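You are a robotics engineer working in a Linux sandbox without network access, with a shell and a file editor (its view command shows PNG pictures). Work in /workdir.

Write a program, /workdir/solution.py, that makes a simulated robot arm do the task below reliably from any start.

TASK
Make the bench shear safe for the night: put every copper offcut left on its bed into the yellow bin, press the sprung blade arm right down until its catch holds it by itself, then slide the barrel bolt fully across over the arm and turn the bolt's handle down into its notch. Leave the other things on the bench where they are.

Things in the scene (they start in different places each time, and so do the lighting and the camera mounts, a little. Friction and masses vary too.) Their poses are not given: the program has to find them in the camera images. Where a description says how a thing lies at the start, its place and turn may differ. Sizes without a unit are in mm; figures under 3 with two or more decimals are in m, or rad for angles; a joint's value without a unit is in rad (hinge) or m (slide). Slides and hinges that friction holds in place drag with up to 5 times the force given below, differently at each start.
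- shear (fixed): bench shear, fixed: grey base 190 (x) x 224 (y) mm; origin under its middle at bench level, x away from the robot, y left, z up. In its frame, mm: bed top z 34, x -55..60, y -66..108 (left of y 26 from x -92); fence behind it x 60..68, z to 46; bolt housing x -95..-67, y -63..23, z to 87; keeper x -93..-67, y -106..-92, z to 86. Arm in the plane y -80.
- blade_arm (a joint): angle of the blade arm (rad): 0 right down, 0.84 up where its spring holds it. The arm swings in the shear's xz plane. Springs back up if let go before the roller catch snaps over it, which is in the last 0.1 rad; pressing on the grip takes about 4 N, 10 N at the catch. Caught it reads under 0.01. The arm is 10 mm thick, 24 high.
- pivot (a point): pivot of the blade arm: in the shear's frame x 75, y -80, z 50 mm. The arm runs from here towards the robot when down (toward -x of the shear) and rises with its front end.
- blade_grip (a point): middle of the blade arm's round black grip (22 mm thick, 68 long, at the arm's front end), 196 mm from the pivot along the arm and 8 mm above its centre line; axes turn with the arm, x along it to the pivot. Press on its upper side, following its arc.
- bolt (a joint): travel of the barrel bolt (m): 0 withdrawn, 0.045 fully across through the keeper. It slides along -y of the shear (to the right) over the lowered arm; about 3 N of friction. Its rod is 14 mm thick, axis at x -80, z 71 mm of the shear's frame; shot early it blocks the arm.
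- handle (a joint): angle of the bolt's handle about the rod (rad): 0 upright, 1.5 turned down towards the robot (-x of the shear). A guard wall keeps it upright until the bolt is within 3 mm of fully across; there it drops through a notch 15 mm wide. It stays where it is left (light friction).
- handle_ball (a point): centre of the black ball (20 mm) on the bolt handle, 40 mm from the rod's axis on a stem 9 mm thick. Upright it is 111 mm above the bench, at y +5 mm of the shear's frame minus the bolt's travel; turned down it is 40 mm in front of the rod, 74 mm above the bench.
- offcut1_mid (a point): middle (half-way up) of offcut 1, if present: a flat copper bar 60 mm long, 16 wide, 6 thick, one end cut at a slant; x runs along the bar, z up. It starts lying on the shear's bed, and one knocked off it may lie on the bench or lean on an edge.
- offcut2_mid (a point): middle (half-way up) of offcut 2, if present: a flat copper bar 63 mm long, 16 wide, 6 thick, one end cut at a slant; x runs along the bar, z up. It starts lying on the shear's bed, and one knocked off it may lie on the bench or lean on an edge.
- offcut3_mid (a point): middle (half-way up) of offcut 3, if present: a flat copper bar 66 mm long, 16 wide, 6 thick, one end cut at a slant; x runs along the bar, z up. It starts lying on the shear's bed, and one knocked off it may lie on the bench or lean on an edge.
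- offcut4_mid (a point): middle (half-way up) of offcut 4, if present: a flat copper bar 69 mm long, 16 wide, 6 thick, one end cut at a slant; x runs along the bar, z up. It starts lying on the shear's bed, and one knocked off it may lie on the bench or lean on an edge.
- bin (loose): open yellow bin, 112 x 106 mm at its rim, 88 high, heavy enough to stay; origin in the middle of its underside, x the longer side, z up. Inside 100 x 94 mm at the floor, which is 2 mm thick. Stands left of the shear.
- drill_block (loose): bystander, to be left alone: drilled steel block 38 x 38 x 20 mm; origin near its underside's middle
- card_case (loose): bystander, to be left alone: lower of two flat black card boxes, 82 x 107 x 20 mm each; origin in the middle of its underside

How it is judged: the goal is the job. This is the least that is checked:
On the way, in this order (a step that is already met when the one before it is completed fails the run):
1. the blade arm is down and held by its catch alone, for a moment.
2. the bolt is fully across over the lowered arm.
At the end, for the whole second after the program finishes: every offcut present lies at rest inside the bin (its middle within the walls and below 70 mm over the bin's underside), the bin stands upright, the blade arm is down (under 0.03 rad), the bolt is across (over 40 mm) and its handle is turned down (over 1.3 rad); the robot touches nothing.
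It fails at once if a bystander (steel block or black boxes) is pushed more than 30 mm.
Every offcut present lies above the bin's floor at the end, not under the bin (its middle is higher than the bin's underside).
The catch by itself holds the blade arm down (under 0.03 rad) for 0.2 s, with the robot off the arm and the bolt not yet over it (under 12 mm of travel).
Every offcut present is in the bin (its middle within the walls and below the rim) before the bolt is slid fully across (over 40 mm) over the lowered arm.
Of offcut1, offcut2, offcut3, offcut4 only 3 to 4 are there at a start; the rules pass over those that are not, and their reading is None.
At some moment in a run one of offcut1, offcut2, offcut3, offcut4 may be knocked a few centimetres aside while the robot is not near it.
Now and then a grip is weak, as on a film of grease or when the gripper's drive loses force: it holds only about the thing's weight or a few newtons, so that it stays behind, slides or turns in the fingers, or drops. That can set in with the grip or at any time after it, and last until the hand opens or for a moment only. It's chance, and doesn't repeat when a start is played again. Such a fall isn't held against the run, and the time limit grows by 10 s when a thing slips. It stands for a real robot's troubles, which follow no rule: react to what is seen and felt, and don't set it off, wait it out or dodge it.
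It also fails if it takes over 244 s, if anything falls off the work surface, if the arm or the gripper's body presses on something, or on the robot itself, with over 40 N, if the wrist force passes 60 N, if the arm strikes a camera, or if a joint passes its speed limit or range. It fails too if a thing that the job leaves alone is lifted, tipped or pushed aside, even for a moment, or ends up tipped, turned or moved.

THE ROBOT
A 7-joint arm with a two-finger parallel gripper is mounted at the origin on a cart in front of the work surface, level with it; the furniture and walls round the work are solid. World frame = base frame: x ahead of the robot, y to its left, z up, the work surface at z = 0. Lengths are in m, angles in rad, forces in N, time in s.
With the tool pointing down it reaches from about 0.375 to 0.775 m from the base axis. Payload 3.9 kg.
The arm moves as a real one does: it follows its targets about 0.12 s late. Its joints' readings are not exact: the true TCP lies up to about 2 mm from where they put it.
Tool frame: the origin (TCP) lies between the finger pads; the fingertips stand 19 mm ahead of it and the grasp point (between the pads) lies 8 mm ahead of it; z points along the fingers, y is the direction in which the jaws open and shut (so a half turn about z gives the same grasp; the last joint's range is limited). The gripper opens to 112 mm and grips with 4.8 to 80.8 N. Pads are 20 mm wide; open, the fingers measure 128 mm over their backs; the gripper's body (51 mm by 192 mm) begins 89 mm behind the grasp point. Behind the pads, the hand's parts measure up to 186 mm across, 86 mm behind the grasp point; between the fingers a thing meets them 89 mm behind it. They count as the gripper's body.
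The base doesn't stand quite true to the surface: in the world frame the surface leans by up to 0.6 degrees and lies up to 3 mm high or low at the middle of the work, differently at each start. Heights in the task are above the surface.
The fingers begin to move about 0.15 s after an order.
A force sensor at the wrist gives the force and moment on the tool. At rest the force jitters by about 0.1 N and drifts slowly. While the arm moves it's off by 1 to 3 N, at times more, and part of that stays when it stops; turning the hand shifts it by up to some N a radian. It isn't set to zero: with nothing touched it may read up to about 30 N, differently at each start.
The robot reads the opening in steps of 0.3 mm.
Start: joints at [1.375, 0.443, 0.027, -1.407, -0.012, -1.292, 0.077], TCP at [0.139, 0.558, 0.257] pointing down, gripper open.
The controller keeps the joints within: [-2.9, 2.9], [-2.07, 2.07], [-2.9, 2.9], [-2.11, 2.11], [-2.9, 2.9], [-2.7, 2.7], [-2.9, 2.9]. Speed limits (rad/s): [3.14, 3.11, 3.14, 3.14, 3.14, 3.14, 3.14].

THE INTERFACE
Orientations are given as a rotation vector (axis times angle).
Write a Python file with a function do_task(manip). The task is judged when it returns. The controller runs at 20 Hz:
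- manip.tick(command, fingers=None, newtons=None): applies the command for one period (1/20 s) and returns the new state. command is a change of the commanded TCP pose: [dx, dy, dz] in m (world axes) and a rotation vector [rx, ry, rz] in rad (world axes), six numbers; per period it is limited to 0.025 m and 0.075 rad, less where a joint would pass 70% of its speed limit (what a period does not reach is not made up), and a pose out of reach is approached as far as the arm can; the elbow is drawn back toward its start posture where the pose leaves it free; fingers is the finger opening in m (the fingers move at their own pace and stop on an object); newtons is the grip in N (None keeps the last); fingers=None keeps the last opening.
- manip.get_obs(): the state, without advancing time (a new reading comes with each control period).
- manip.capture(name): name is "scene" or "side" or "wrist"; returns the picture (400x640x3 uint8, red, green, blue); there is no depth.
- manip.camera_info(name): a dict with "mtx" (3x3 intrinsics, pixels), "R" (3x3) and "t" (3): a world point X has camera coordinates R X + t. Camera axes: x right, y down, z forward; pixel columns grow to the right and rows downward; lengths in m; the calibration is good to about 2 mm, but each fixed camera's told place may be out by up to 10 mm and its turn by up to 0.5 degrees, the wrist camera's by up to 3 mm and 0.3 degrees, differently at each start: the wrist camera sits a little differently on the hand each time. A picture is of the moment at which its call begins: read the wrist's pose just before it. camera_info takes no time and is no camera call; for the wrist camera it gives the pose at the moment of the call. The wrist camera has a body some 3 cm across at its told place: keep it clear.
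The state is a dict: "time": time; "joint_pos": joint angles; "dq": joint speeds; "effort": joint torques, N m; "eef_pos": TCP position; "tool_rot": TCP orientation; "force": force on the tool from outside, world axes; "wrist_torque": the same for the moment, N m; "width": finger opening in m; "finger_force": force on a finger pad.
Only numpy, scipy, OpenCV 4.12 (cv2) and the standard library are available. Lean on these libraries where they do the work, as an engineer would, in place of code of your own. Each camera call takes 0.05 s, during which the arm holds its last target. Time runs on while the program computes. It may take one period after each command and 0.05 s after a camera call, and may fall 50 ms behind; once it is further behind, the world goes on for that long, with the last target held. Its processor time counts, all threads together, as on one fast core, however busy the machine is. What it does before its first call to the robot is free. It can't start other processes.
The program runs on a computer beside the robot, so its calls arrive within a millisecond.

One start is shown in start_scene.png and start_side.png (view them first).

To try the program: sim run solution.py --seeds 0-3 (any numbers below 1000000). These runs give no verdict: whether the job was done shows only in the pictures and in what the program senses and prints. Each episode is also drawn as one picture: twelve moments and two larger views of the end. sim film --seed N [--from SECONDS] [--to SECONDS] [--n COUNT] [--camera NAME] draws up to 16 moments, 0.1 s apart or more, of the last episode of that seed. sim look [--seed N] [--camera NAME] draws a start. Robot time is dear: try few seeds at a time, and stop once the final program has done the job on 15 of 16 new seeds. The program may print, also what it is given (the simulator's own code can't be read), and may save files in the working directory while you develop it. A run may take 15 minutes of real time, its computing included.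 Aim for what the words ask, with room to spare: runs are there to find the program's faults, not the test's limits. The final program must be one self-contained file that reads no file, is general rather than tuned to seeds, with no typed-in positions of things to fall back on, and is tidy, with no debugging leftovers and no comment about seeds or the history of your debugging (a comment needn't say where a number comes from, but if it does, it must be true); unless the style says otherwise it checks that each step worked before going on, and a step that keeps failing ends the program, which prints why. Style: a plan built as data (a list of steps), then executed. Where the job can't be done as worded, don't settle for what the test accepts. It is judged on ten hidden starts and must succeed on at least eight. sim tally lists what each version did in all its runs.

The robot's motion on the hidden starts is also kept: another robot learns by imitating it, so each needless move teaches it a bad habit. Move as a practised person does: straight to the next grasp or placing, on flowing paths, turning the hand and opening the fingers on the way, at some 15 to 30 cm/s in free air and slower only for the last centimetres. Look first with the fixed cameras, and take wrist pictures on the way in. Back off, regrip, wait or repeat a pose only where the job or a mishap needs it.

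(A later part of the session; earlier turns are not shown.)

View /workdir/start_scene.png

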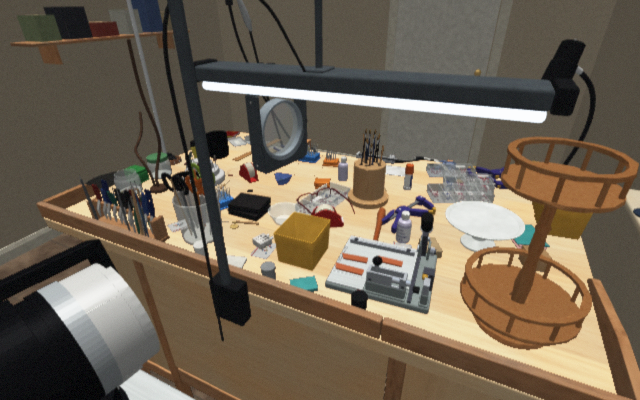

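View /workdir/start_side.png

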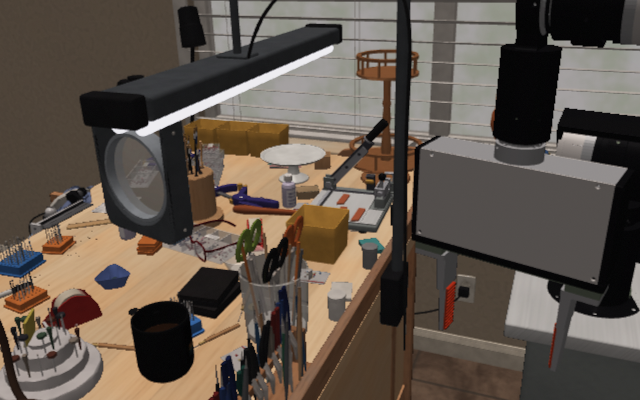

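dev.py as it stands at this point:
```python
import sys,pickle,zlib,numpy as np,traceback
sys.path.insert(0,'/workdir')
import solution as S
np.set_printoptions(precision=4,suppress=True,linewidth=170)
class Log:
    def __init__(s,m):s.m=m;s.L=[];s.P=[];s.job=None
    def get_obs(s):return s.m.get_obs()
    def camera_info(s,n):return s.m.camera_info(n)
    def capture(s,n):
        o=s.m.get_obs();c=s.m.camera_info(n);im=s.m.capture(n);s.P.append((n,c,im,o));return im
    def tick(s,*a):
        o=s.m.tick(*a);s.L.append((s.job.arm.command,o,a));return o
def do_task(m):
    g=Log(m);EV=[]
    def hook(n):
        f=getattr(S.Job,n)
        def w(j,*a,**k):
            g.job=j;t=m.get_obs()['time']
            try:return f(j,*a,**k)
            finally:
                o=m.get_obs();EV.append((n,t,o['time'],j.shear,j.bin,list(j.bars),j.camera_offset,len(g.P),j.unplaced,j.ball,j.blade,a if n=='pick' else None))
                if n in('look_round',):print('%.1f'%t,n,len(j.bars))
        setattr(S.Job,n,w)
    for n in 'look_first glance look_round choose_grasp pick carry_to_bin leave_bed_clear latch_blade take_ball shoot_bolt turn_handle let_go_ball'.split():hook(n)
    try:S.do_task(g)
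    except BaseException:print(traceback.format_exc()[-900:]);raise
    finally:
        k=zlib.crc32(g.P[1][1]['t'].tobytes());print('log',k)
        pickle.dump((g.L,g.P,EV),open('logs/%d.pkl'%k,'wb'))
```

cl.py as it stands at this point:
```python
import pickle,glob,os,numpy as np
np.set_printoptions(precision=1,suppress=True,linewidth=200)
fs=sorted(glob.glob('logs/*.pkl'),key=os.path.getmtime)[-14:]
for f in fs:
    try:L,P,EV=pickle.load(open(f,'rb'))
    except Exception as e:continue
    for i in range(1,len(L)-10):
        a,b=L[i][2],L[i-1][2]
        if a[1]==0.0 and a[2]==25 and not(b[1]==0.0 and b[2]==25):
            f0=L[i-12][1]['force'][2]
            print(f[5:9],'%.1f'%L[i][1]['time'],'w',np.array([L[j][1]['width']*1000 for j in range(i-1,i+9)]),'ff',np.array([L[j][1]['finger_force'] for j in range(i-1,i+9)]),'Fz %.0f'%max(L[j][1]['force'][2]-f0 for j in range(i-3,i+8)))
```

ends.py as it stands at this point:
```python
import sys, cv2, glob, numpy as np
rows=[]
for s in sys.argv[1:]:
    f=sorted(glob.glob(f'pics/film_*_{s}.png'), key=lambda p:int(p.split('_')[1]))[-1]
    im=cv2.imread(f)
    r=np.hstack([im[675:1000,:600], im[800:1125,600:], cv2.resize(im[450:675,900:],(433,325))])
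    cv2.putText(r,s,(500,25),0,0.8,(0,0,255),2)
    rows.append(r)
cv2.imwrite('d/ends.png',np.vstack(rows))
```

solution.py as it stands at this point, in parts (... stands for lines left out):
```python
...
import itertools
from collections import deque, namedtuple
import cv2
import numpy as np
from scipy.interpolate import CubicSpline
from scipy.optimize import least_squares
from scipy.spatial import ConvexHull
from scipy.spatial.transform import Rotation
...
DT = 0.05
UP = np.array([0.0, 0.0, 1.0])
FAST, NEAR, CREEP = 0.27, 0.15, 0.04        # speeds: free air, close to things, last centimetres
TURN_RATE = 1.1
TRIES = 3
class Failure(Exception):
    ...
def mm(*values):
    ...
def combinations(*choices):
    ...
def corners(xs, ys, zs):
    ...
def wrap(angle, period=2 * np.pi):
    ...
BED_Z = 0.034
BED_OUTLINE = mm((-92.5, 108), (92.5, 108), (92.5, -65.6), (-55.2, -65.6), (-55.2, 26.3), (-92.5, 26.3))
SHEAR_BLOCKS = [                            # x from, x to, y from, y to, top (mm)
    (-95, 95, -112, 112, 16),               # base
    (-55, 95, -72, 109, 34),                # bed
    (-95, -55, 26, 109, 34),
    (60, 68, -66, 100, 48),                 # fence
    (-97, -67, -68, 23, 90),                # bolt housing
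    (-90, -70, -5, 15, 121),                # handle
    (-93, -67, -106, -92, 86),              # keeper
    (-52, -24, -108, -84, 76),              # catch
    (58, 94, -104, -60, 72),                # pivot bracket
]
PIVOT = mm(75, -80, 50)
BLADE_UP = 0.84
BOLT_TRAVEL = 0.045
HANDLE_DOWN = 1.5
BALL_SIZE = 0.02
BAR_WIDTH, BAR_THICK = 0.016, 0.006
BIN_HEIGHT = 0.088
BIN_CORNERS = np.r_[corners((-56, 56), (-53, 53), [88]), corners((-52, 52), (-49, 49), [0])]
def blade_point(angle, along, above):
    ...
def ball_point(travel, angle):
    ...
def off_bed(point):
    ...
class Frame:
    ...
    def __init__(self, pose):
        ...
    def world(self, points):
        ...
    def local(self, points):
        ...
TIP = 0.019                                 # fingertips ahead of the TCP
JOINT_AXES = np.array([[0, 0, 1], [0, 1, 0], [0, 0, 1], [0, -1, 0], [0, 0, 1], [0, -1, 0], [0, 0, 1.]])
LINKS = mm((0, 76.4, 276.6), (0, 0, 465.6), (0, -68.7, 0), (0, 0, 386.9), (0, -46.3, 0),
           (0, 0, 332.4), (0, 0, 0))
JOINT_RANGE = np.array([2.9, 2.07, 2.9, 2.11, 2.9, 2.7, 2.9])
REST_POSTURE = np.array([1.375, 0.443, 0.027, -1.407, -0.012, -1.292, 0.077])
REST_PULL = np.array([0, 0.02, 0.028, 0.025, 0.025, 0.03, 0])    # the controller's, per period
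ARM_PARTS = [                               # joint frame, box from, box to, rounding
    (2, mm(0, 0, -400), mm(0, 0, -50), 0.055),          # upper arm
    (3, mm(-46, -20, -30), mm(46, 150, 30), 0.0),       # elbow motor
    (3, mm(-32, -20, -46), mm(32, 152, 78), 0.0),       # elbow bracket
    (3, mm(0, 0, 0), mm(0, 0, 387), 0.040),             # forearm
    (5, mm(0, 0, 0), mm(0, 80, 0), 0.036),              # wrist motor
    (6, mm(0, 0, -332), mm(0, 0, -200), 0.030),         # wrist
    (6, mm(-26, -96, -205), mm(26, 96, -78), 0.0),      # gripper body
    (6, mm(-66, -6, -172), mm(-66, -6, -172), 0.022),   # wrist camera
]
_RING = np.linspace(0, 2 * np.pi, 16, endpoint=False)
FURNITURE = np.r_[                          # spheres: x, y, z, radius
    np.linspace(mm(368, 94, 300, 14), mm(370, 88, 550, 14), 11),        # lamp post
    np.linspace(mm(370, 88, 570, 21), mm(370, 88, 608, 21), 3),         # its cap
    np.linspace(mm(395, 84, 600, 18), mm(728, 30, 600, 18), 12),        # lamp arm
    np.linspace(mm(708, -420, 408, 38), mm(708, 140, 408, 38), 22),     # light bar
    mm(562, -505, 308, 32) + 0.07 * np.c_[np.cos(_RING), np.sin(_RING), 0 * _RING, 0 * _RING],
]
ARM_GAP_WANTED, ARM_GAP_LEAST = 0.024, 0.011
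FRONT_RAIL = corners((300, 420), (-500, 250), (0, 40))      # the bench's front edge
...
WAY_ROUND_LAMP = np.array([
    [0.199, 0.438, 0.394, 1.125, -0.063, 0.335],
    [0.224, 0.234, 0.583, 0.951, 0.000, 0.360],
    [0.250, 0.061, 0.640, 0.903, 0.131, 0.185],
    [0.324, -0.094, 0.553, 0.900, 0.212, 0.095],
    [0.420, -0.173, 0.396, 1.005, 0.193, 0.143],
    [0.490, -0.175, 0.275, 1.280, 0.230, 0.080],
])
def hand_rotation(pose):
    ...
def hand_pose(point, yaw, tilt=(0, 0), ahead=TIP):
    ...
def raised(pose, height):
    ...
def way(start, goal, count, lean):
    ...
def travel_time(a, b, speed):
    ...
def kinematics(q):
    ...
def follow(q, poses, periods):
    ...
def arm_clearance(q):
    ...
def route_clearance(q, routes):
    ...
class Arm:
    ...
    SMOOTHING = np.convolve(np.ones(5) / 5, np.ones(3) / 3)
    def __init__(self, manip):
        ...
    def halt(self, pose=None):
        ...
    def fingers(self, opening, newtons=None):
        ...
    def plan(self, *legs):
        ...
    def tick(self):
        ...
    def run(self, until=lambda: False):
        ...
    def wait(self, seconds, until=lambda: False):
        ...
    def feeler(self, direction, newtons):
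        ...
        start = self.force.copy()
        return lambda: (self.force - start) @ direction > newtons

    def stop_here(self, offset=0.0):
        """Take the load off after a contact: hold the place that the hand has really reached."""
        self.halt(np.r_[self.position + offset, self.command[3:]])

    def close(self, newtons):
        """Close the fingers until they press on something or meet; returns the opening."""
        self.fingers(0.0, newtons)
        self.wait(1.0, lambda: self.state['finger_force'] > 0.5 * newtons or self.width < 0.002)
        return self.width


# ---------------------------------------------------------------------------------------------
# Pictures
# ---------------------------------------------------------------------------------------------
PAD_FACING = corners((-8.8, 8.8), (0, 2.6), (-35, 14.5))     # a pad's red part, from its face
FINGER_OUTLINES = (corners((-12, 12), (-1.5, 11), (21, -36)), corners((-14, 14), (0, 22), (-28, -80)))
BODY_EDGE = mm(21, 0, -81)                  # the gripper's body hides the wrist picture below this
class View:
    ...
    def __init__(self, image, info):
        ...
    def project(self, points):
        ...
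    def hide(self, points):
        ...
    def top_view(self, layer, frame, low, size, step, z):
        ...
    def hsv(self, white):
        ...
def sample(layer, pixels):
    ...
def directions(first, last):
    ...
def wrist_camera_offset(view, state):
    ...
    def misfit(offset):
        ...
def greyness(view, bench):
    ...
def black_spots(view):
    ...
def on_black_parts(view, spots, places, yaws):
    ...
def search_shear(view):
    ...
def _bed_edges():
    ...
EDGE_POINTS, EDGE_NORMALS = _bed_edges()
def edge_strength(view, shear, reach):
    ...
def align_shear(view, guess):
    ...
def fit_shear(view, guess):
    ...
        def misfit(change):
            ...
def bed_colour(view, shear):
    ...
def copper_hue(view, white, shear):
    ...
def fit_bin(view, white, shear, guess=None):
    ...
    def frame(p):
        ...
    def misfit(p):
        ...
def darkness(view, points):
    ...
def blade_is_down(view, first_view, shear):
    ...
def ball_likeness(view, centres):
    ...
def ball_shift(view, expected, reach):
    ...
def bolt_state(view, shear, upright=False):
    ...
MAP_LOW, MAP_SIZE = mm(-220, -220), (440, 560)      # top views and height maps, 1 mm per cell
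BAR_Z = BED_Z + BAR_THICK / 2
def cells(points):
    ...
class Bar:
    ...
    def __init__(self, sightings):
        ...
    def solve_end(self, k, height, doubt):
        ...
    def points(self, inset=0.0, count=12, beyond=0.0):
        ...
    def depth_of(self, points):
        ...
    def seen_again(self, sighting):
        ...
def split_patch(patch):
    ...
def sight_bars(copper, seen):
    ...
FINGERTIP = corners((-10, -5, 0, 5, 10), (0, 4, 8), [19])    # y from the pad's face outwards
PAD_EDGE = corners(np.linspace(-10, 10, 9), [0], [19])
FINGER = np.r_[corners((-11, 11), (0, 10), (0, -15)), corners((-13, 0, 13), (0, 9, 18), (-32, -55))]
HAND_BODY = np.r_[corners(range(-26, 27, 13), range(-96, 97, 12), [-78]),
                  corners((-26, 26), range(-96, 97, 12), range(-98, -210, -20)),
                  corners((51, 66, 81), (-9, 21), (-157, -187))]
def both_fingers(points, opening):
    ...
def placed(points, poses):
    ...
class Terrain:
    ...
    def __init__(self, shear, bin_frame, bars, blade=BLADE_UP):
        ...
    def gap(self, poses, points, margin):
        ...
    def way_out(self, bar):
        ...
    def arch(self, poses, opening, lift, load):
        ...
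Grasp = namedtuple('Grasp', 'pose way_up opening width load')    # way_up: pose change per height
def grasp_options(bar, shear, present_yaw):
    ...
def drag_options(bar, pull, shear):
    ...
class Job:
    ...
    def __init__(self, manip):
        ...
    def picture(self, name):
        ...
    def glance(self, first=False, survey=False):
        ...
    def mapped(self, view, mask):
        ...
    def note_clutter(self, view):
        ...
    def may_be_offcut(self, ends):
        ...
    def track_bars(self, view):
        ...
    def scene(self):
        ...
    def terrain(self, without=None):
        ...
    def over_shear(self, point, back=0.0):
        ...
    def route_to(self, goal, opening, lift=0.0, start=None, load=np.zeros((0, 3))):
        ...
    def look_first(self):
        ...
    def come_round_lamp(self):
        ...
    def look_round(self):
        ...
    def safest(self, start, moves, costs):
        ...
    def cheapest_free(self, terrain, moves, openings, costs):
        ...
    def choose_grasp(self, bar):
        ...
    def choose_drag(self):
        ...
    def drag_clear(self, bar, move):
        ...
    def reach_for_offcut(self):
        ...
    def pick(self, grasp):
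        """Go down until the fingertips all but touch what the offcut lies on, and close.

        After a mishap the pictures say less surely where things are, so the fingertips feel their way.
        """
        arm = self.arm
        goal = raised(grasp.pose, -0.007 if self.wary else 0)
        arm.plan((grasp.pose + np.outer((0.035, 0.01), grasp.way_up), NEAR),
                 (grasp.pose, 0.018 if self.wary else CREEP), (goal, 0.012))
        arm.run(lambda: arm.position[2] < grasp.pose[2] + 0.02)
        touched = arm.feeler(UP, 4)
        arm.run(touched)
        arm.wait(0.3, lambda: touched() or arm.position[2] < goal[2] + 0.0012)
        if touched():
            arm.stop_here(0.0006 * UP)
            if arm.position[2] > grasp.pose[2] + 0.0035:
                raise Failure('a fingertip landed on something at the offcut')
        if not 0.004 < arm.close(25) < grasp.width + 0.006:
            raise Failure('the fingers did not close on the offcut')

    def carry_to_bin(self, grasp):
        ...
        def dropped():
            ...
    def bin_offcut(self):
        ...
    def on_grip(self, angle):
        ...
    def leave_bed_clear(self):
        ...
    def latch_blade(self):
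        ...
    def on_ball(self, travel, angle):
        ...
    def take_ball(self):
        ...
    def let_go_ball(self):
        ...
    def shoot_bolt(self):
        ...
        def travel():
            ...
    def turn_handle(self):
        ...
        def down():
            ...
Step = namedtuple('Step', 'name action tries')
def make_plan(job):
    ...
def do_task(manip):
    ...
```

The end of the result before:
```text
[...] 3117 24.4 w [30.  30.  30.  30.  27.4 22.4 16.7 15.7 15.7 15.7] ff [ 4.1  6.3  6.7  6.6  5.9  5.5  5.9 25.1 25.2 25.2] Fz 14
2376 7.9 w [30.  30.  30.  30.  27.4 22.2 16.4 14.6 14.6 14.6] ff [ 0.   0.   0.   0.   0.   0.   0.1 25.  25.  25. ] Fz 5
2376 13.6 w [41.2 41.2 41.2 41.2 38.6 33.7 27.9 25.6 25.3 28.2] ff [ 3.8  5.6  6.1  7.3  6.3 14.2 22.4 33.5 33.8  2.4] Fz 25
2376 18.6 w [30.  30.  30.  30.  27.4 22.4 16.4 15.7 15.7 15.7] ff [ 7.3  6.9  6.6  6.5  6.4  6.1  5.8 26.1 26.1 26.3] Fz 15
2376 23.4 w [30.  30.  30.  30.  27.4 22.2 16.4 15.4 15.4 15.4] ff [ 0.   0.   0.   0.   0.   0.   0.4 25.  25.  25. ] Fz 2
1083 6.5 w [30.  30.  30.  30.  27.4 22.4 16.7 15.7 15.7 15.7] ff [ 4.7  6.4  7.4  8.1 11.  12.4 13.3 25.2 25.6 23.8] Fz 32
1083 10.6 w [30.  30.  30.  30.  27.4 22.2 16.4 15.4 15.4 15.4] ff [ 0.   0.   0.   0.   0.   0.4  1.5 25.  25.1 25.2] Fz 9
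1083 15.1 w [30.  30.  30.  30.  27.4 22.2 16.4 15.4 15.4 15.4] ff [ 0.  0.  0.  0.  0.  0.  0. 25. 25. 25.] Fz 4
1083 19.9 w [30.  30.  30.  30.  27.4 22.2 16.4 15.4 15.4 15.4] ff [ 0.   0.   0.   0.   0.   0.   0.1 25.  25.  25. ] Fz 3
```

```bash
cd /workdir && python3 - <<'E'
s=open('solution.py').read()
for a,b in [("self.state['finger_force'] > 0.5 * newtons","self.state['finger_force'] > 0.8 * newtons"),("arm.stop_here(0.0006 * UP)","arm.stop_here(0.0013 * UP)")]:
    assert s.count(a)==1; s=s.replace(a,b)
open('solution.py','w').write(s)
E
grep -n "\.close(" solution.py; sim run dev.py --seeds 406 | grep -v drawn; python3 cl.py | tail -4
```

```text
1103:        if not 0.004 < arm.close(25) < grasp.width + 0.006:
seed 406: ran (33.9 s)
  peaks (forces smoothed over 0.04 s; joint_speed as a share of its limit): {'wrist_N': 27.62, 'joint_speed': 0.33}
  printed:
    Done: offcuts binned, blade arm latched, bolt across, handle down.
    log 1083376653
1 run
1083 6.3 w [30.  30.  30.  30.  27.4 22.4 16.7 15.7 15.7 15.7] ff [ 3.7  6.   6.9  7.6  9.3 10.2 11.1 25.  25.4 25.5] Fz 27
1083 10.6 w [30.  30.  30.  30.  27.4 22.2 16.4 15.4 15.4 15.4] ff [ 0.   0.   0.   0.1  0.6  2.   4.4 25.  25.3 25.6] Fz 11
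1083 15.1 w [30.  30.  30.  30.  27.4 22.2 16.4 15.4 15.4 15.4] ff [ 0.  0.  0.  0.  0.  0.  0. 25. 25. 25.] Fz 4
1083 19.9 w [30.  30.  30.  30.  27.4 22.2 16.4 15.4 15.4 15.4] ff [ 0.   0.   0.   0.   0.   0.   0.2 25.  25.  25. ] Fz 2
```

```bash
cd /workdir && python3 an.py 1083376653 6.0 7.0; python3 an.py 1083376653 10.2 11.2; python3 - <<'E'
import pickle,numpy as np
np.set_printoptions(precision=3,suppress=True,linewidth=200)
L,P,EV=pickle.load(open('/workdir/logs/1083376653.pkl','rb'))
for c,o,a in L:
    if 6.1<o['time']<6.8 or 10.4<o['time']<11: print('%.2f'%o['time'],(c[:3]-o['eef_pos'])*1000,o['eef_pos'][2]*1000,o['dq'],o['force'])
E
```

```text
min clear 0.02317531690266707 13.85 gaps []
6.00 [-43.8  70.5  55.8] err [-0.7 -0.1 -7.5] F [0. 0. 0.] w 30.0 ff 0.0 cl 27
6.05 [-44.1  70.6  50.8] err [-0.3 -0.2 -6.1] F [ 0.   0.2 -0.4] w 30.0 ff 0.0 cl 28
6.10 [-44.5  70.7  46.5] err [-0.  -0.4 -4.6] F [ 0.2  0.2 -0.6] w 30.0 ff 0.0 cl 28
6.15 [-44.6  70.8  43.3] err [ 0.1 -0.4 -3.2] F [ 0.5  0.1 -0.6] w 30.0 ff 0.0 cl 28
6.20 [-44.7  70.8  41. ] err [ 0.2 -0.4 -2.3] F [ 0.5 -0.2 -0.8] w 30.0 ff 0.0 cl 28
6.25 [-44.6  70.7  39.5] err [ 0.1 -0.4 -1.8] F [ 0.4 -0.2 -0.5] w 30.0 ff 0.0 cl 29
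6.30 [-44.5  70.7  38.5] err [ 0.  -0.3 -1.5] F [-0.4  0.4  6.7] w 30.0 ff 3.7 cl 29
6.35 [-44.5  70.7  38.5] err [ 0.  -0.3 -1.7] F [-1.5  0.7 11.9] w 30.0 ff 6.0 cl 29
6.40 [-44.5  70.7  38.4] err [-0.   0.   1.4] F [-2.2  1.  13.4] w 30.0 ff 6.9 cl 29
6.45 [-44.5  70.7  38.4] err [-0.   0.   1.5] F [-3.1  1.3 15. ] w 30.0 ff 7.6 cl 29
6.50 [-45.4  70.6  38.3] err [0.8 0.1 1.5] F [-8.4  0.4 18. ] w 27.4 ff 9.3 cl 29
6.55 [-45.7  70.4  38.3] err [1.1 0.3 1.5] F [-5.8  0.6 20. ] w 22.4 ff 10.2 cl 30
6.60 [-45.6  70.3  38.3] err [1.  0.4 1.6] F [-5.1  0.2 21.2] w 16.7 ff 11.1 cl 30
6.65 [-45.6  70.3  38.3] err [1.  0.4 1.6] F [-5.7  0.4 23.8] w 15.7 ff 25.0 cl 30
6.70 [-45.6  70.3  38.3] err [0.9 0.4 1.6] F [-7.   0.9 26.6] w 15.7 ff 25.4 cl 30
6.75 [-45.6  70.3  38.3] err [0.9 0.4 2.1] F [-6.2  0.6 26.8] w 15.7 ff 25.5 cl 30
6.80 [-45.5  70.3  38.4] err [0.9 0.4 3.4] F [-4.6  0.5 13.8] w 15.7 ff 24.7 cl 30
6.85 [-45.1  70.3  38.8] err [0.5 0.4 6.1] F [-1.5  0.  -0.2] w 15.4 ff 25.0 cl 30
6.90 [-45.1  70.7  40. ] err [0.5 0.  9.3] F [ 1.  -0.2 -2.2] w 15.4 ff 25.0 cl 30
6.95 [-46.8  71.7  43.2] err [ 2.2 -1.  12.2] F [-0.3 -0.  -2.5] w 15.4 ff 25.0 cl 30
7.00 [-48.5  72.6  48.4] err [ 3.9 -1.3 13.8] F [-1.1  0.6 -2.4] w 15.4 ff 25.0 cl 30
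min clear 0.02317531690266707 13.85 gaps []
10.20 [ 3.8 67.6 48.7] err [-0.4  0.3 -5.4] F [0. 0. 0.] w 30.0 ff 0.0 cl 41
10.25 [ 3.5 67.8 45. ] err [-0.1  0.1 -3.9] F [ 0.   0.1 -0.7] w 30.0 ff 0.0 cl 41
10.30 [ 3.3 68.  42.3] err [ 0.  -0.1 -2.7] F [-0.1  0.   0.1] w 30.0 ff 0.0 cl 41
10.35 [ 3.3 68.1 40.5] err [ 0.  -0.2 -2.1] F [-0.3  0.4  0.1] w 30.0 ff 0.0 cl 42
10.40 [ 3.4 68.1 39.3] err [-0.  -0.2 -1.6] F [0.1 0.3 0.5] w 30.0 ff 0.0 cl 42
10.45 [ 3.5 68.1 38.6] err [-0.1 -0.2 -1.3] F [0.2 0.4 0.4] w 30.0 ff 0.0 cl 42
10.50 [ 3.6 68.1 38.2] err [-0.2 -0.2 -1. ] F [0.1 0.5 0.6] w 30.0 ff 0.0 cl 43
10.55 [ 3.6 68.1 38. ] err [-0.2 -0.2 -0.8] F [-0.   0.3  0.6] w 30.0 ff 0.0 cl 43
10.60 [ 3.6 68.1 37.8] err [-0.2 -0.2 -0.6] F [0.  0.4 0.7] w 30.0 ff 0.0 cl 43
10.65 [ 3.5 68.2 37.6] err [-0.1 -0.3 -0.5] F [0.2 0.3 0.7] w 30.0 ff 0.1 cl 43
10.70 [ 3.3 68.2 37.5] err [ 0.  -0.3 -0.3] F [-1.2  0.4  1.9] w 27.4 ff 0.6 cl 43
10.75 [ 3.  68.3 37.3] err [ 0.4 -0.4 -0.1] F [-3.5  1.   4.6] w 22.2 ff 2.0 cl 44
10.80 [ 2.7 68.2 37.2] err [ 0.6 -0.3  0. ] F [-4.1  0.9  8.8] w 16.4 ff 4.4 cl 44
10.85 [ 2.7 68.2 37.1] err [ 0.6 -0.3  0. ] F [-4.5  1.2 11.1] w 15.4 ff 25.0 cl 44
10.90 [ 2.8 68.2 37.1] err [ 0.6 -0.3  0.1] F [-5.5  1.4 13.2] w 15.4 ff 25.3 cl 44
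10.95 [ 2.8 68.2 37.1] err [ 0.5 -0.3  0.6] F [-6.4  1.9 15.3] w 15.4 ff 25.6 cl 44
11.00 [ 2.8 68.2 37.1] err [ 0.5 -0.3  2.1] F [-6.2  1.6 16.3] w 15.4 ff 25.9 cl 45
11.05 [ 2.7 68.2 37.2] err [ 0.6 -0.3  5. ] F [-2.9  0.7  8.1] w 15.4 ff 25.4 cl 45
11.10 [ 2.6 68.2 38. ] err [ 0.7 -0.3  8.7] F [ 0.7 -0.3 -0.9] w 15.1 ff 25.0 cl 45
11.15 [ 1.4 68.8 40.5] err [ 1.9 -0.9 12.2] F [ 0.2  0.2 -1.4] w 15.1 ff 25.0 cl 45
11.20 [-0.2 69.8 45.3] err [ 3.4 -1.2 14.3] F [-0.5  0.9 -1.4] w 15.1 ff 25.0 cl 45
6.15 [ 0.144 -0.405 -3.237] 60.13329802579549 [-0.022  0.078  0.033 -0.037 -0.01   0.107 -0.007] [ 4.591 -4.53   1.894]
6.20 [ 0.166 -0.399 -2.347] 57.84129391298757 [-0.021  0.049  0.03  -0.03  -0.011  0.081 -0.001] [ 4.616 -4.884  1.619]
6.25 [ 0.097 -0.358 -1.806] 56.297220088637424 [-0.018  0.031  0.028 -0.021 -0.012  0.058  0.   ] [ 4.465 -4.848  1.99 ]
6.30 [ 0.05  -0.34  -1.493] 55.38265253150898 [-0.018  0.009  0.024 -0.005 -0.014  0.012  0.001] [ 3.709 -4.256  9.103]
6.35 [ 0.035 -0.331 -1.67 ] 55.29119880340798 [-0.014 -0.002  0.018 -0.003 -0.013 -0.004  0.002] [ 2.637 -3.949 14.394]
6.40 [-0.031  0.008  1.425] 55.25754184822499 [-0.011 -0.     0.016 -0.002 -0.017 -0.003  0.001] [ 1.85  -3.647 15.886]
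6.45 [-0.043  0.005  1.45 ] 55.232182651606266 [-0.01   0.001  0.017 -0.001 -0.018 -0.002  0.001] [ 1.002 -3.444 17.425]
6.50 [0.757 0.087 1.506] 55.17619490106746 [-0.018 -0.002  0.01  -0.012 -0.042 -0.046  0.007] [-4.303 -4.307 20.489]
6.55 [1.067 0.297 1.536] 55.14615494545347 [-0.015 -0.001  0.016  0.002 -0.007  0.005  0.011] [-1.682 -4.147 22.46 ]
6.60 [0.991 0.404 1.554] 55.12858247859359 [-0.012 -0.001  0.02   0.004 -0.003  0.02   0.008] [-1.044 -4.52  23.636]
6.65 [0.957 0.421 1.57 ] 55.112392577160264 [-0.013 -0.001  0.022  0.001 -0.015 -0.003  0.013] [-1.639 -4.337 26.208]
6.70 [0.942 0.427 1.588] 55.09467232863835 [-0.014 -0.002  0.018  0.001 -0.012 -0.003  0.012] [-2.88  -3.88  29.063]
6.75 [0.94  0.431 2.088] 55.09497069529473 [-0.013 -0.006  0.019 -0.003 -0.015 -0.     0.011] [-2.08  -4.134 29.268]
10.45 [-0.114 -0.202 -1.262] 56.52326403598993 [-0.018  0.008  0.031 -0.018 -0.018  0.032 -0.001] [ 4.371 -4.505  1.968]
10.50 [-0.167 -0.214 -0.995] 56.138502773999484 [-0.019 -0.001  0.03  -0.012 -0.022  0.02   0.001] [ 4.27  -4.424  2.115]
10.55 [-0.198 -0.223 -0.792] 55.93532273592583 [-0.017  0.001  0.029 -0.009 -0.021  0.009 -0.   ] [ 4.098 -4.543  2.123]
10.60 [-0.181 -0.247 -0.62 ] 55.76407467462853 [-0.017  0.002  0.026 -0.008 -0.019  0.007 -0.   ] [ 4.164 -4.451  2.213]
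10.65 [-0.141 -0.27  -0.463] 55.60722515920485 [-0.02   0.001  0.028 -0.008 -0.019  0.007  0.021] [ 4.288 -4.602  2.249]
10.70 [ 0.038 -0.321 -0.308] 55.452087171827124 [-0.018  0.     0.025 -0.01  -0.019 -0.004  0.021] [ 2.894 -4.463  3.419]
10.75 [ 0.404 -0.364 -0.115] 55.258899308841606 [-0.018 -0.002  0.023 -0.013 -0.022 -0.006  0.022] [ 0.592 -3.923  6.19 ]
10.80 [ 0.647 -0.342  0.017] 55.12635851119954 [-0.017 -0.     0.024 -0.002 -0.023 -0.012  0.018] [-0.011 -3.967 10.355]
10.85 [ 0.612 -0.323  0.037] 55.10695339343974 [-0.017  0.001  0.025  0.001 -0.016 -0.002  0.017] [-0.391 -3.728 12.684]
10.90 [ 0.578 -0.316  0.055] 55.0891425587847 [-0.015 -0.001  0.023  0.002 -0.017 -0.001  0.012] [-1.426 -3.519 14.765]
10.95 [ 0.543 -0.304  0.57 ] 55.074191213958976 [-0.016  0.001  0.021  0.    -0.015  0.002  0.019] [-2.304 -3.055 16.893]
```

```bash
cd /workdir && python3 - <<'E'
s=open('solution.py').read()
def rep(a,b):
    global s
    assert s.count(a)==1,a; s=s.replace(a,b)
rep('''    def close(self, newtons):
        """Close the fingers until they press on something or meet; returns the opening."""
        self.fingers(0.0, newtons)
        self.wait(1.0, lambda: self.state['finger_force'] > 0.8 * newtons or self.width < 0.002)
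        return self.width
''','''    def close(self, newtons, scraping):
        """Close until the fingers press on something or meet, easing upwards while their tips scrape.

        Returns the opening.
        """
        self.fingers(0.0, newtons)
        for _ in range(round(1.0 / DT)):
            if self.state['finger_force'] > 0.8 * newtons or self.width < 0.002:
                break
            if scraping():
                self.halt(raised(self.command, 0.0005))
            self.tick()
        return self.width
''')
rep("touched = arm.feeler(UP, 4)\n","touched, scraping = arm.feeler(UP, 4), arm.feeler(UP, 10)\n")
rep("arm.close(25)","arm.close(25, scraping)")
rep("arm.stop_here(0.0013 * UP)","arm.stop_here(0.001 * UP)")
open('solution.py','w').write(s)
E
sim run dev.py --seeds 406 | grep -v drawn; python3 cl.py | tail -4;  python3 an.py 1083376653 6.1 7.1
```

```text
seed 406: ran (33.9 s)
  peaks (forces smoothed over 0.04 s; joint_speed as a share of its limit): {'wrist_N': 19.64, 'joint_speed': 0.33}
  printed:
    Done: offcuts binned, blade arm latched, bolt across, handle down.
    log 1083376653
1 run
1083 6.3 w [30.  30.  30.  30.  27.4 22.4 16.7 15.7 15.4 15.4] ff [ 3.7  6.   6.9  7.6  8.6  8.5  9.5 24.2 24.8 25.1] Fz 18
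1083 10.6 w [30.  30.  30.  30.  27.4 22.2 16.4 15.4 15.4 15.4] ff [ 0.   0.   0.   0.   0.2  0.9  3.1 25.  25.  25.2] Fz 10
1083 15.1 w [30.  30.  30.  30.  27.4 22.2 16.4 15.4 15.4 15.4] ff [ 0.  0.  0.  0.  0.  0.  0. 25. 25. 25.] Fz 4
1083 19.9 w [30.  30.  30.  30.  27.4 22.2 16.4 15.4 15.4 15.4] ff [ 0.  0.  0.  0.  0.  0.  0. 25. 25. 25.] Fz 2
min clear 0.023226227090868048 13.85 gaps []
6.10 [-44.5  70.7  46.5] err [-0.  -0.4 -4.6] F [0. 0. 0.] w 30.0 ff 0.0 cl 28
6.15 [-44.6  70.8  43.3] err [ 0.1 -0.4 -3.2] F [ 0.3 -0.1  0.1] w 30.0 ff 0.0 cl 28
6.20 [-44.7  70.8  41. ] err [ 0.2 -0.4 -2.3] F [ 0.3 -0.4 -0.2] w 30.0 ff 0.0 cl 28
6.25 [-44.6  70.7  39.5] err [ 0.1 -0.4 -1.8] F [ 0.2 -0.4  0.2] w 30.0 ff 0.0 cl 29
6.30 [-44.5  70.7  38.5] err [ 0.  -0.3 -1.5] F [-0.6  0.2  7.3] w 30.0 ff 3.7 cl 29
6.35 [-44.5  70.7  38.5] err [ 0.  -0.3 -1.7] F [-1.7  0.5 12.6] w 30.0 ff 6.0 cl 29
6.40 [-44.5  70.7  38.4] err [-0.   0.   1.1] F [-2.4  0.8 14.1] w 30.0 ff 6.9 cl 29
6.45 [-44.5  70.7  38.4] err [-0.   0.   1.7] F [-3.3  1.1 15.6] w 30.0 ff 7.6 cl 29
6.50 [-45.4  70.6  38.4] err [0.8 0.1 2.2] F [-8.   0.1 17.2] w 27.4 ff 8.6 cl 29
6.55 [-45.7  70.4  38.4] err [1.1 0.3 2.7] F [-5.2  0.2 17.3] w 22.4 ff 8.5 cl 29
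6.60 [-45.6  70.3  38.3] err [1.  0.4 3.2] F [-4.6 -0.1 18.5] w 16.7 ff 9.5 cl 30
6.65 [-45.6  70.3  38.4] err [1.  0.4 3.6] F [-4.9 -0.2 13.7] w 15.7 ff 24.2 cl 30
6.70 [-45.5  70.3  38.5] err [0.9 0.4 4. ] F [-3.7 -0.6  7.8] w 15.4 ff 24.8 cl 30
6.75 [-45.4  70.3  38.6] err [0.8 0.4 4.5] F [-3.5 -0.5  4.9] w 15.4 ff 25.1 cl 30
6.80 [-45.2  70.4  38.8] err [0.6 0.3 5.7] F [-0.4 -0.8 -0.6] w 15.4 ff 25.0 cl 30
6.85 [-45.2  70.9  40. ] err [ 0.6 -0.2  7.6] F [ 0.1 -0.3 -1.4] w 15.4 ff 25.0 cl 30
6.90 [-46.3  71.7  42.6] err [ 1.6 -0.9  9.4] F [ 0.3 -0.2 -1.3] w 15.4 ff 25.0 cl 30
6.95 [-47.7  72.4  46.9] err [ 3.1 -1.6 11.2] F [-1.2 -0.  -1.9] w 15.4 ff 25.0 cl 30
7.00 [-48.2  72.7  52.9] err [ 3.6 -1.3 12. ] F [-1.1  0.2 -1.4] w 15.4 ff 25.0 cl 30
7.05 [-47.3  72.7  60.4] err [ 3.2  0.6 11.6] F [-1.2  0.  -0.4] w 15.4 ff 25.0 cl 30
7.10 [-46.1  73.1  68.3] err [ 2.8  4.4 10.2] F [-0.3 -0.3  0.4] w 15.4 ff 25.0 cl 30
```

```bash
cd /workdir && awk '{ if (length($0) > 105) print FNR": "length($0) }' solution.py; md5sum solution.py; sim run solution.py --seeds 500-503 | grep -v drawn && python3 ends.py 500 501 502 503
```

View /workdir/d/ends.png

```text
0f049f9f41b22c303619138d0dd3c6d7  solution.py
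seed 500: ran (34.9 s)
  peaks (forces smoothed over 0.04 s; joint_speed as a share of its limit): {'wrist_N': 19.74, 'joint_speed': 0.34}
  printed:
    bin offcut 2 (if there is one): the offcut slipped out of the fingers
    bin offcut 2 (if there is one): the offcut slipped out of the fingers
    Done: offcuts binned, blade arm latched, bolt across, handle down.
seed 501: ran (35.35 s, 0.05 s of it while the program computed)
  peaks (forces smoothed over 0.04 s; joint_speed as a share of its limit): {'wrist_N': 25.29, 'joint_speed': 0.33}
  printed:
    Done: offcuts binned, blade arm latched, bolt across, handle down.
seed 502: ran (36.65 s)
  peaks (forces smoothed over 0.04 s; joint_speed as a share of its limit): {'wrist_N': 20.32, 'joint_speed': 0.34}
  printed:
    bin offcut 2 (if there is one): the offcut slipped out of the fingers
    Done: offcuts binned, blade arm latched, bolt across, handle down.
seed 503: ran (29.35 s)
  peaks (forces smoothed over 0.04 s; joint_speed as a share of its limit): {'wrist_N': 16.79, 'joint_speed': 0.33}
  printed:
    Done: offcuts binned, blade arm latched, bolt across, handle down.
4 run
```

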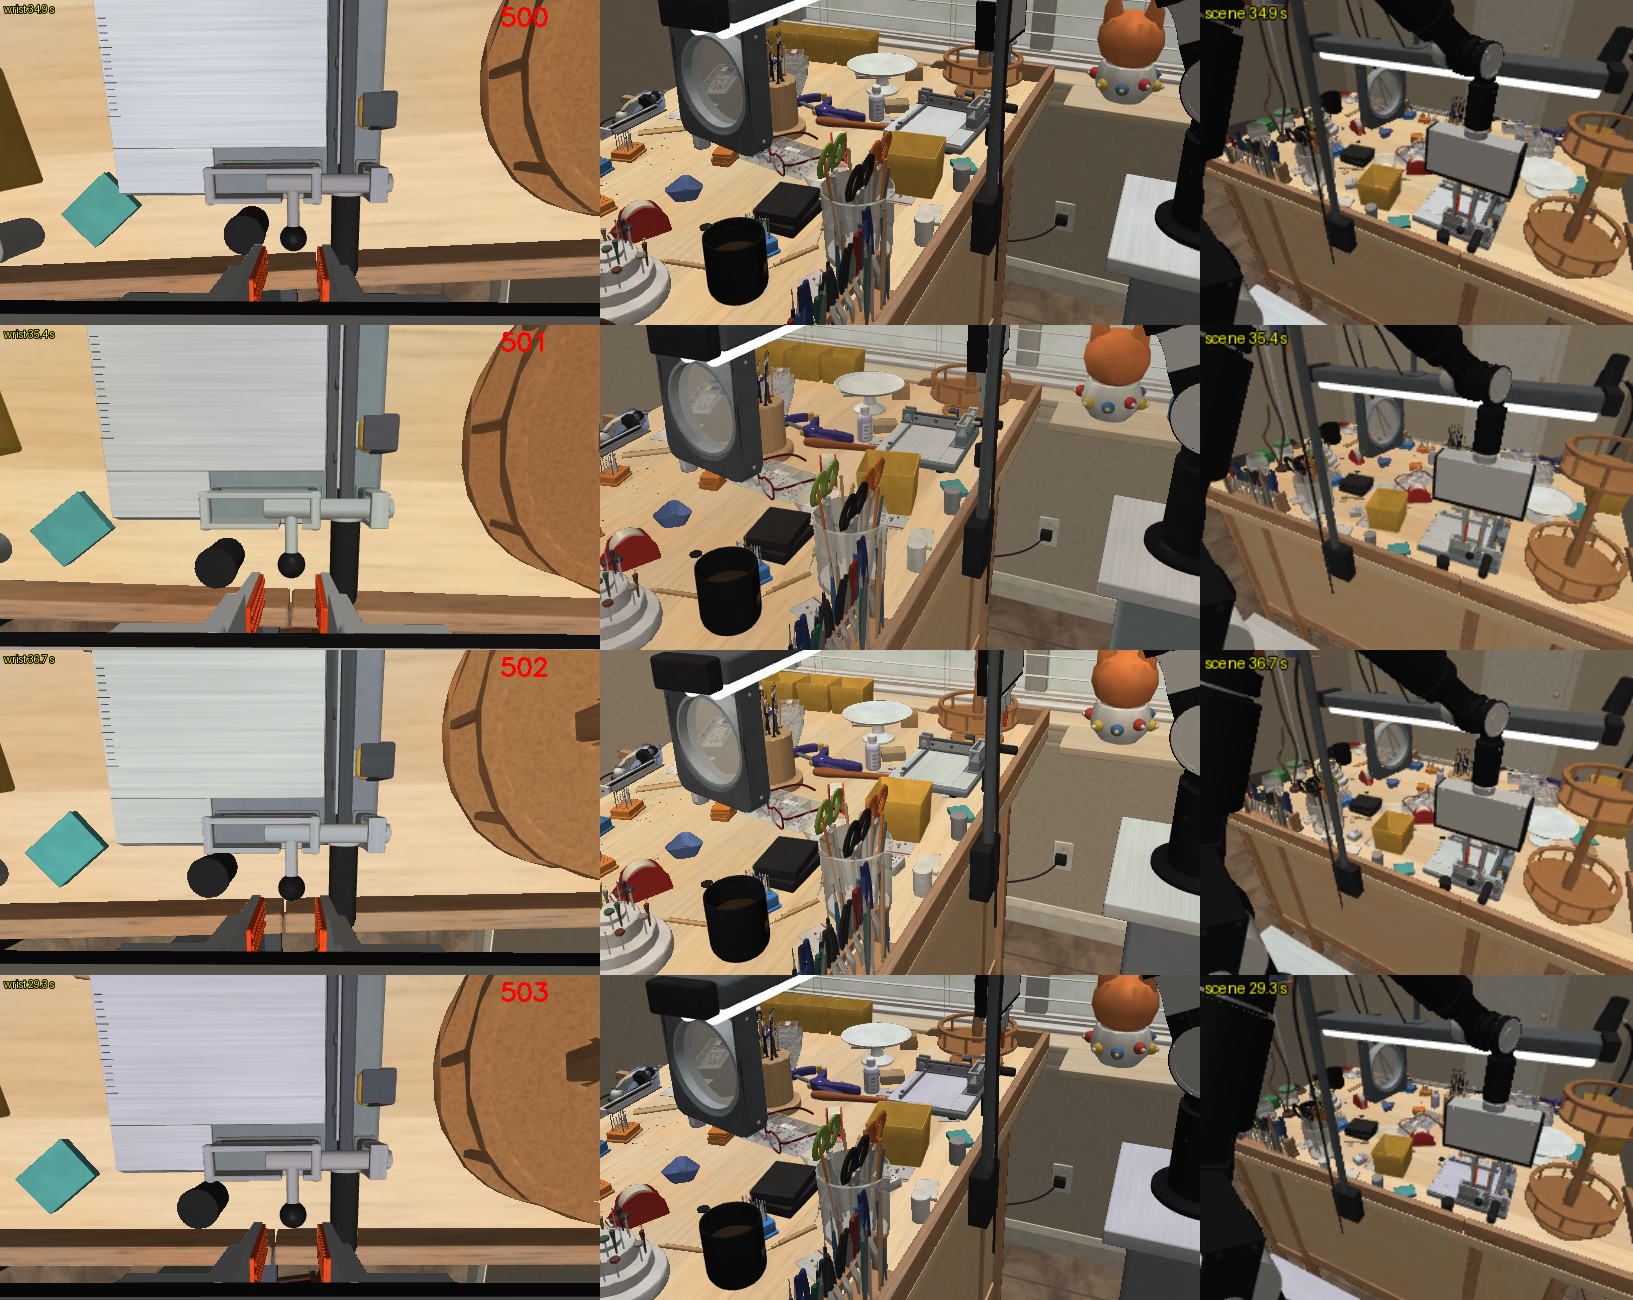

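```bash
cd /workdir && sim film --seed 500 --from 10.2 --to 15.0 --n 16 --camera wrist; sim film --seed 502 --from 10.2 --to 12.0 --n 16 --camera wrist
```

```text
picture: /workdir/pics/part_7_500.png
picture: /workdir/pics/part_8_502.png
```

View /workdir/pics/part_7_500.png

View /workdir/pics/part_8_502.png

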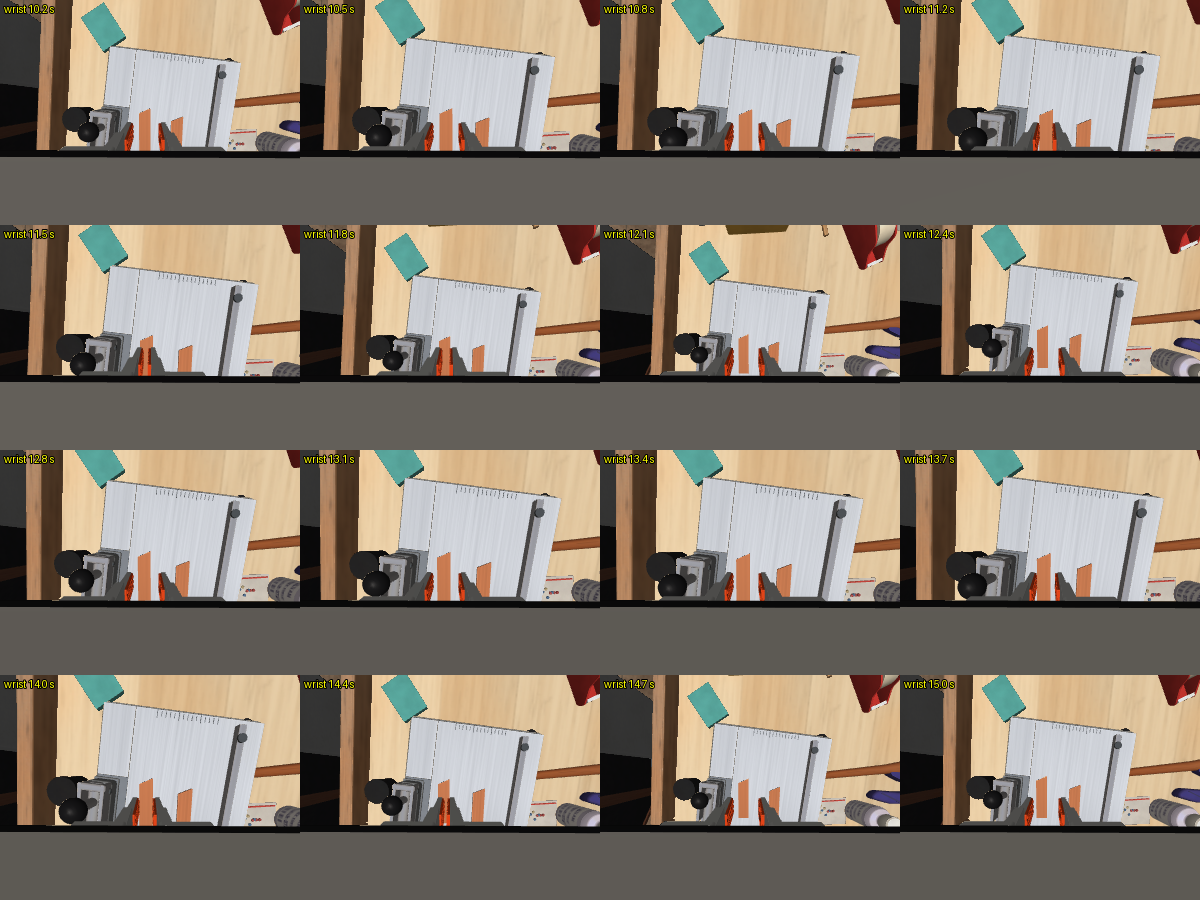

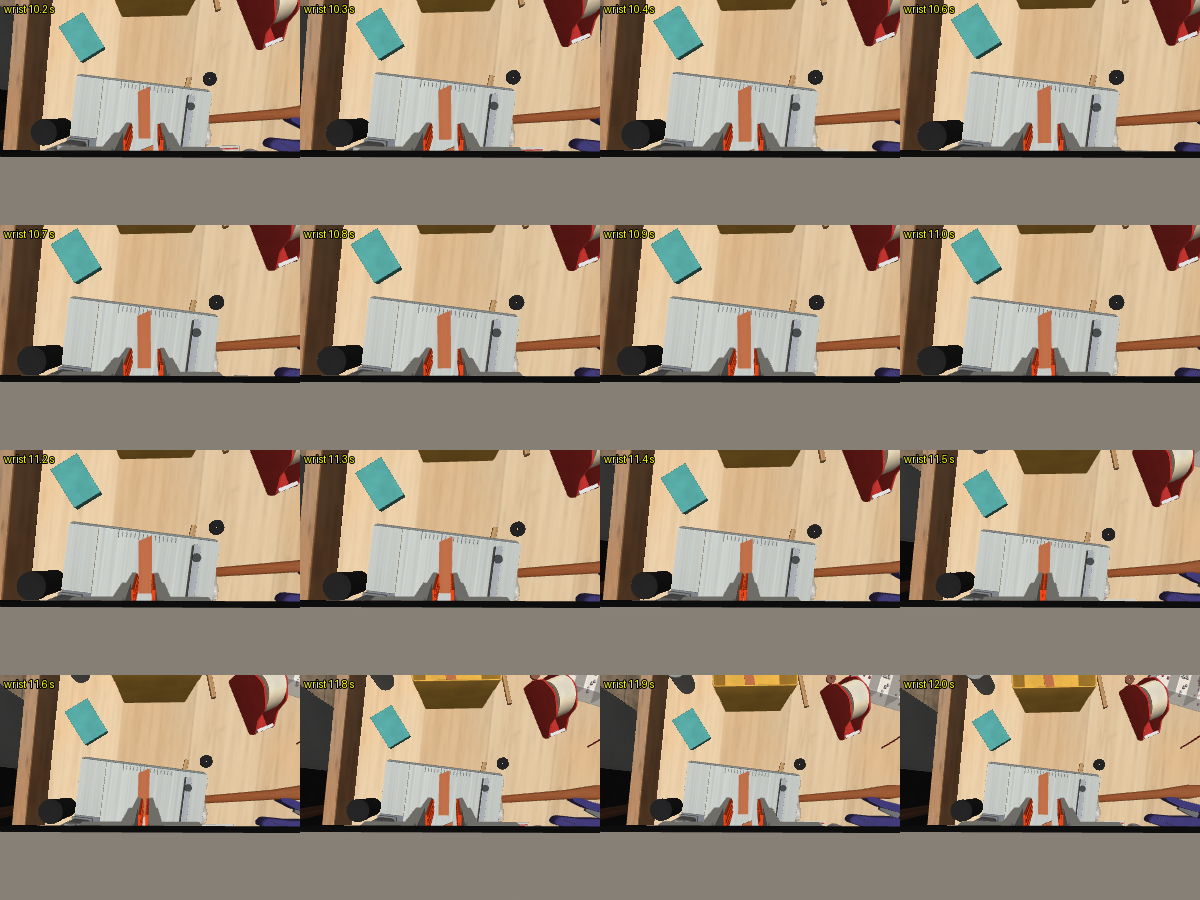

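```bash
cd /workdir && sim run dev.py --seeds 500,502 | grep -v drawn; python3 cl.py | tail -8
```

```text
seed 500: ran (29.82 s, 0.17 s of it while the program computed)
  peaks (forces smoothed over 0.04 s; joint_speed as a share of its limit): {'wrist_N': 21.75, 'joint_speed': 0.34}
  printed:
    Done: offcuts binned, blade arm latched, bolt across, handle down.
    log 3395557209
seed 502: ran (33.95 s, 0.05 s of it while the program computed)
  peaks (forces smoothed over 0.04 s; joint_speed as a share of its limit): {'wrist_N': 20.12, 'joint_speed': 0.34}
  printed:
    Done: offcuts binned, blade arm latched, bolt across, handle down.
    log 1967721929
2 run
1083 19.9 w [30.  30.  30.  30.  27.4 22.2 16.4 15.4 15.4 15.4] ff [ 0.  0.  0.  0.  0.  0.  0. 25. 25. 25.] Fz 2
3395 6.6 w [30.  30.  30.  30.  27.4 22.2 16.4 14.9 14.9 14.9] ff [ 0.   0.   0.   0.   0.   0.   0.2 25.  25.2 25.2] Fz 7
3395 11.0 w [30.  30.  30.  30.  27.4 22.2 16.4 15.4 15.4 15.4] ff [ 0.   0.   0.   0.   0.   0.   0.1 25.  25.1 25.2] Fz 5
3395 15.7 w [30.  30.  30.  30.  27.4 22.4 16.4 15.7 15.7 15.7] ff [ 0.   0.2  1.6  2.9  3.8  4.8  6.9 25.5 25.9 26.3] Fz 17
1967 6.5 w [30.  30.  30.  30.  27.4 22.2 16.4 15.1 15.1 15.1] ff [ 0.   0.   0.   0.   0.   0.   0.1 25.  25.  25. ] Fz 5
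1967 10.7 w [30.  30.  30.  30.  27.4 22.2 16.4 15.1 15.1 15.1] ff [ 0.  0.  0.  0.  0.  0.  0. 25. 25. 25.] Fz 4
1967 15.1 w [30.  30.  30.  30.  27.4 22.2 16.4 15.4 15.4 15.4] ff [ 0.  0.  0.  0.  0.  0.  0. 25. 25. 25.] Fz 4
1967 19.9 w [30.  30.  30.  30.  27.4 22.2 16.4 15.4 15.4 15.4] ff [ 0.  0.  0.  0.  0.  0.  0. 25. 25. 25.] Fz 2
```

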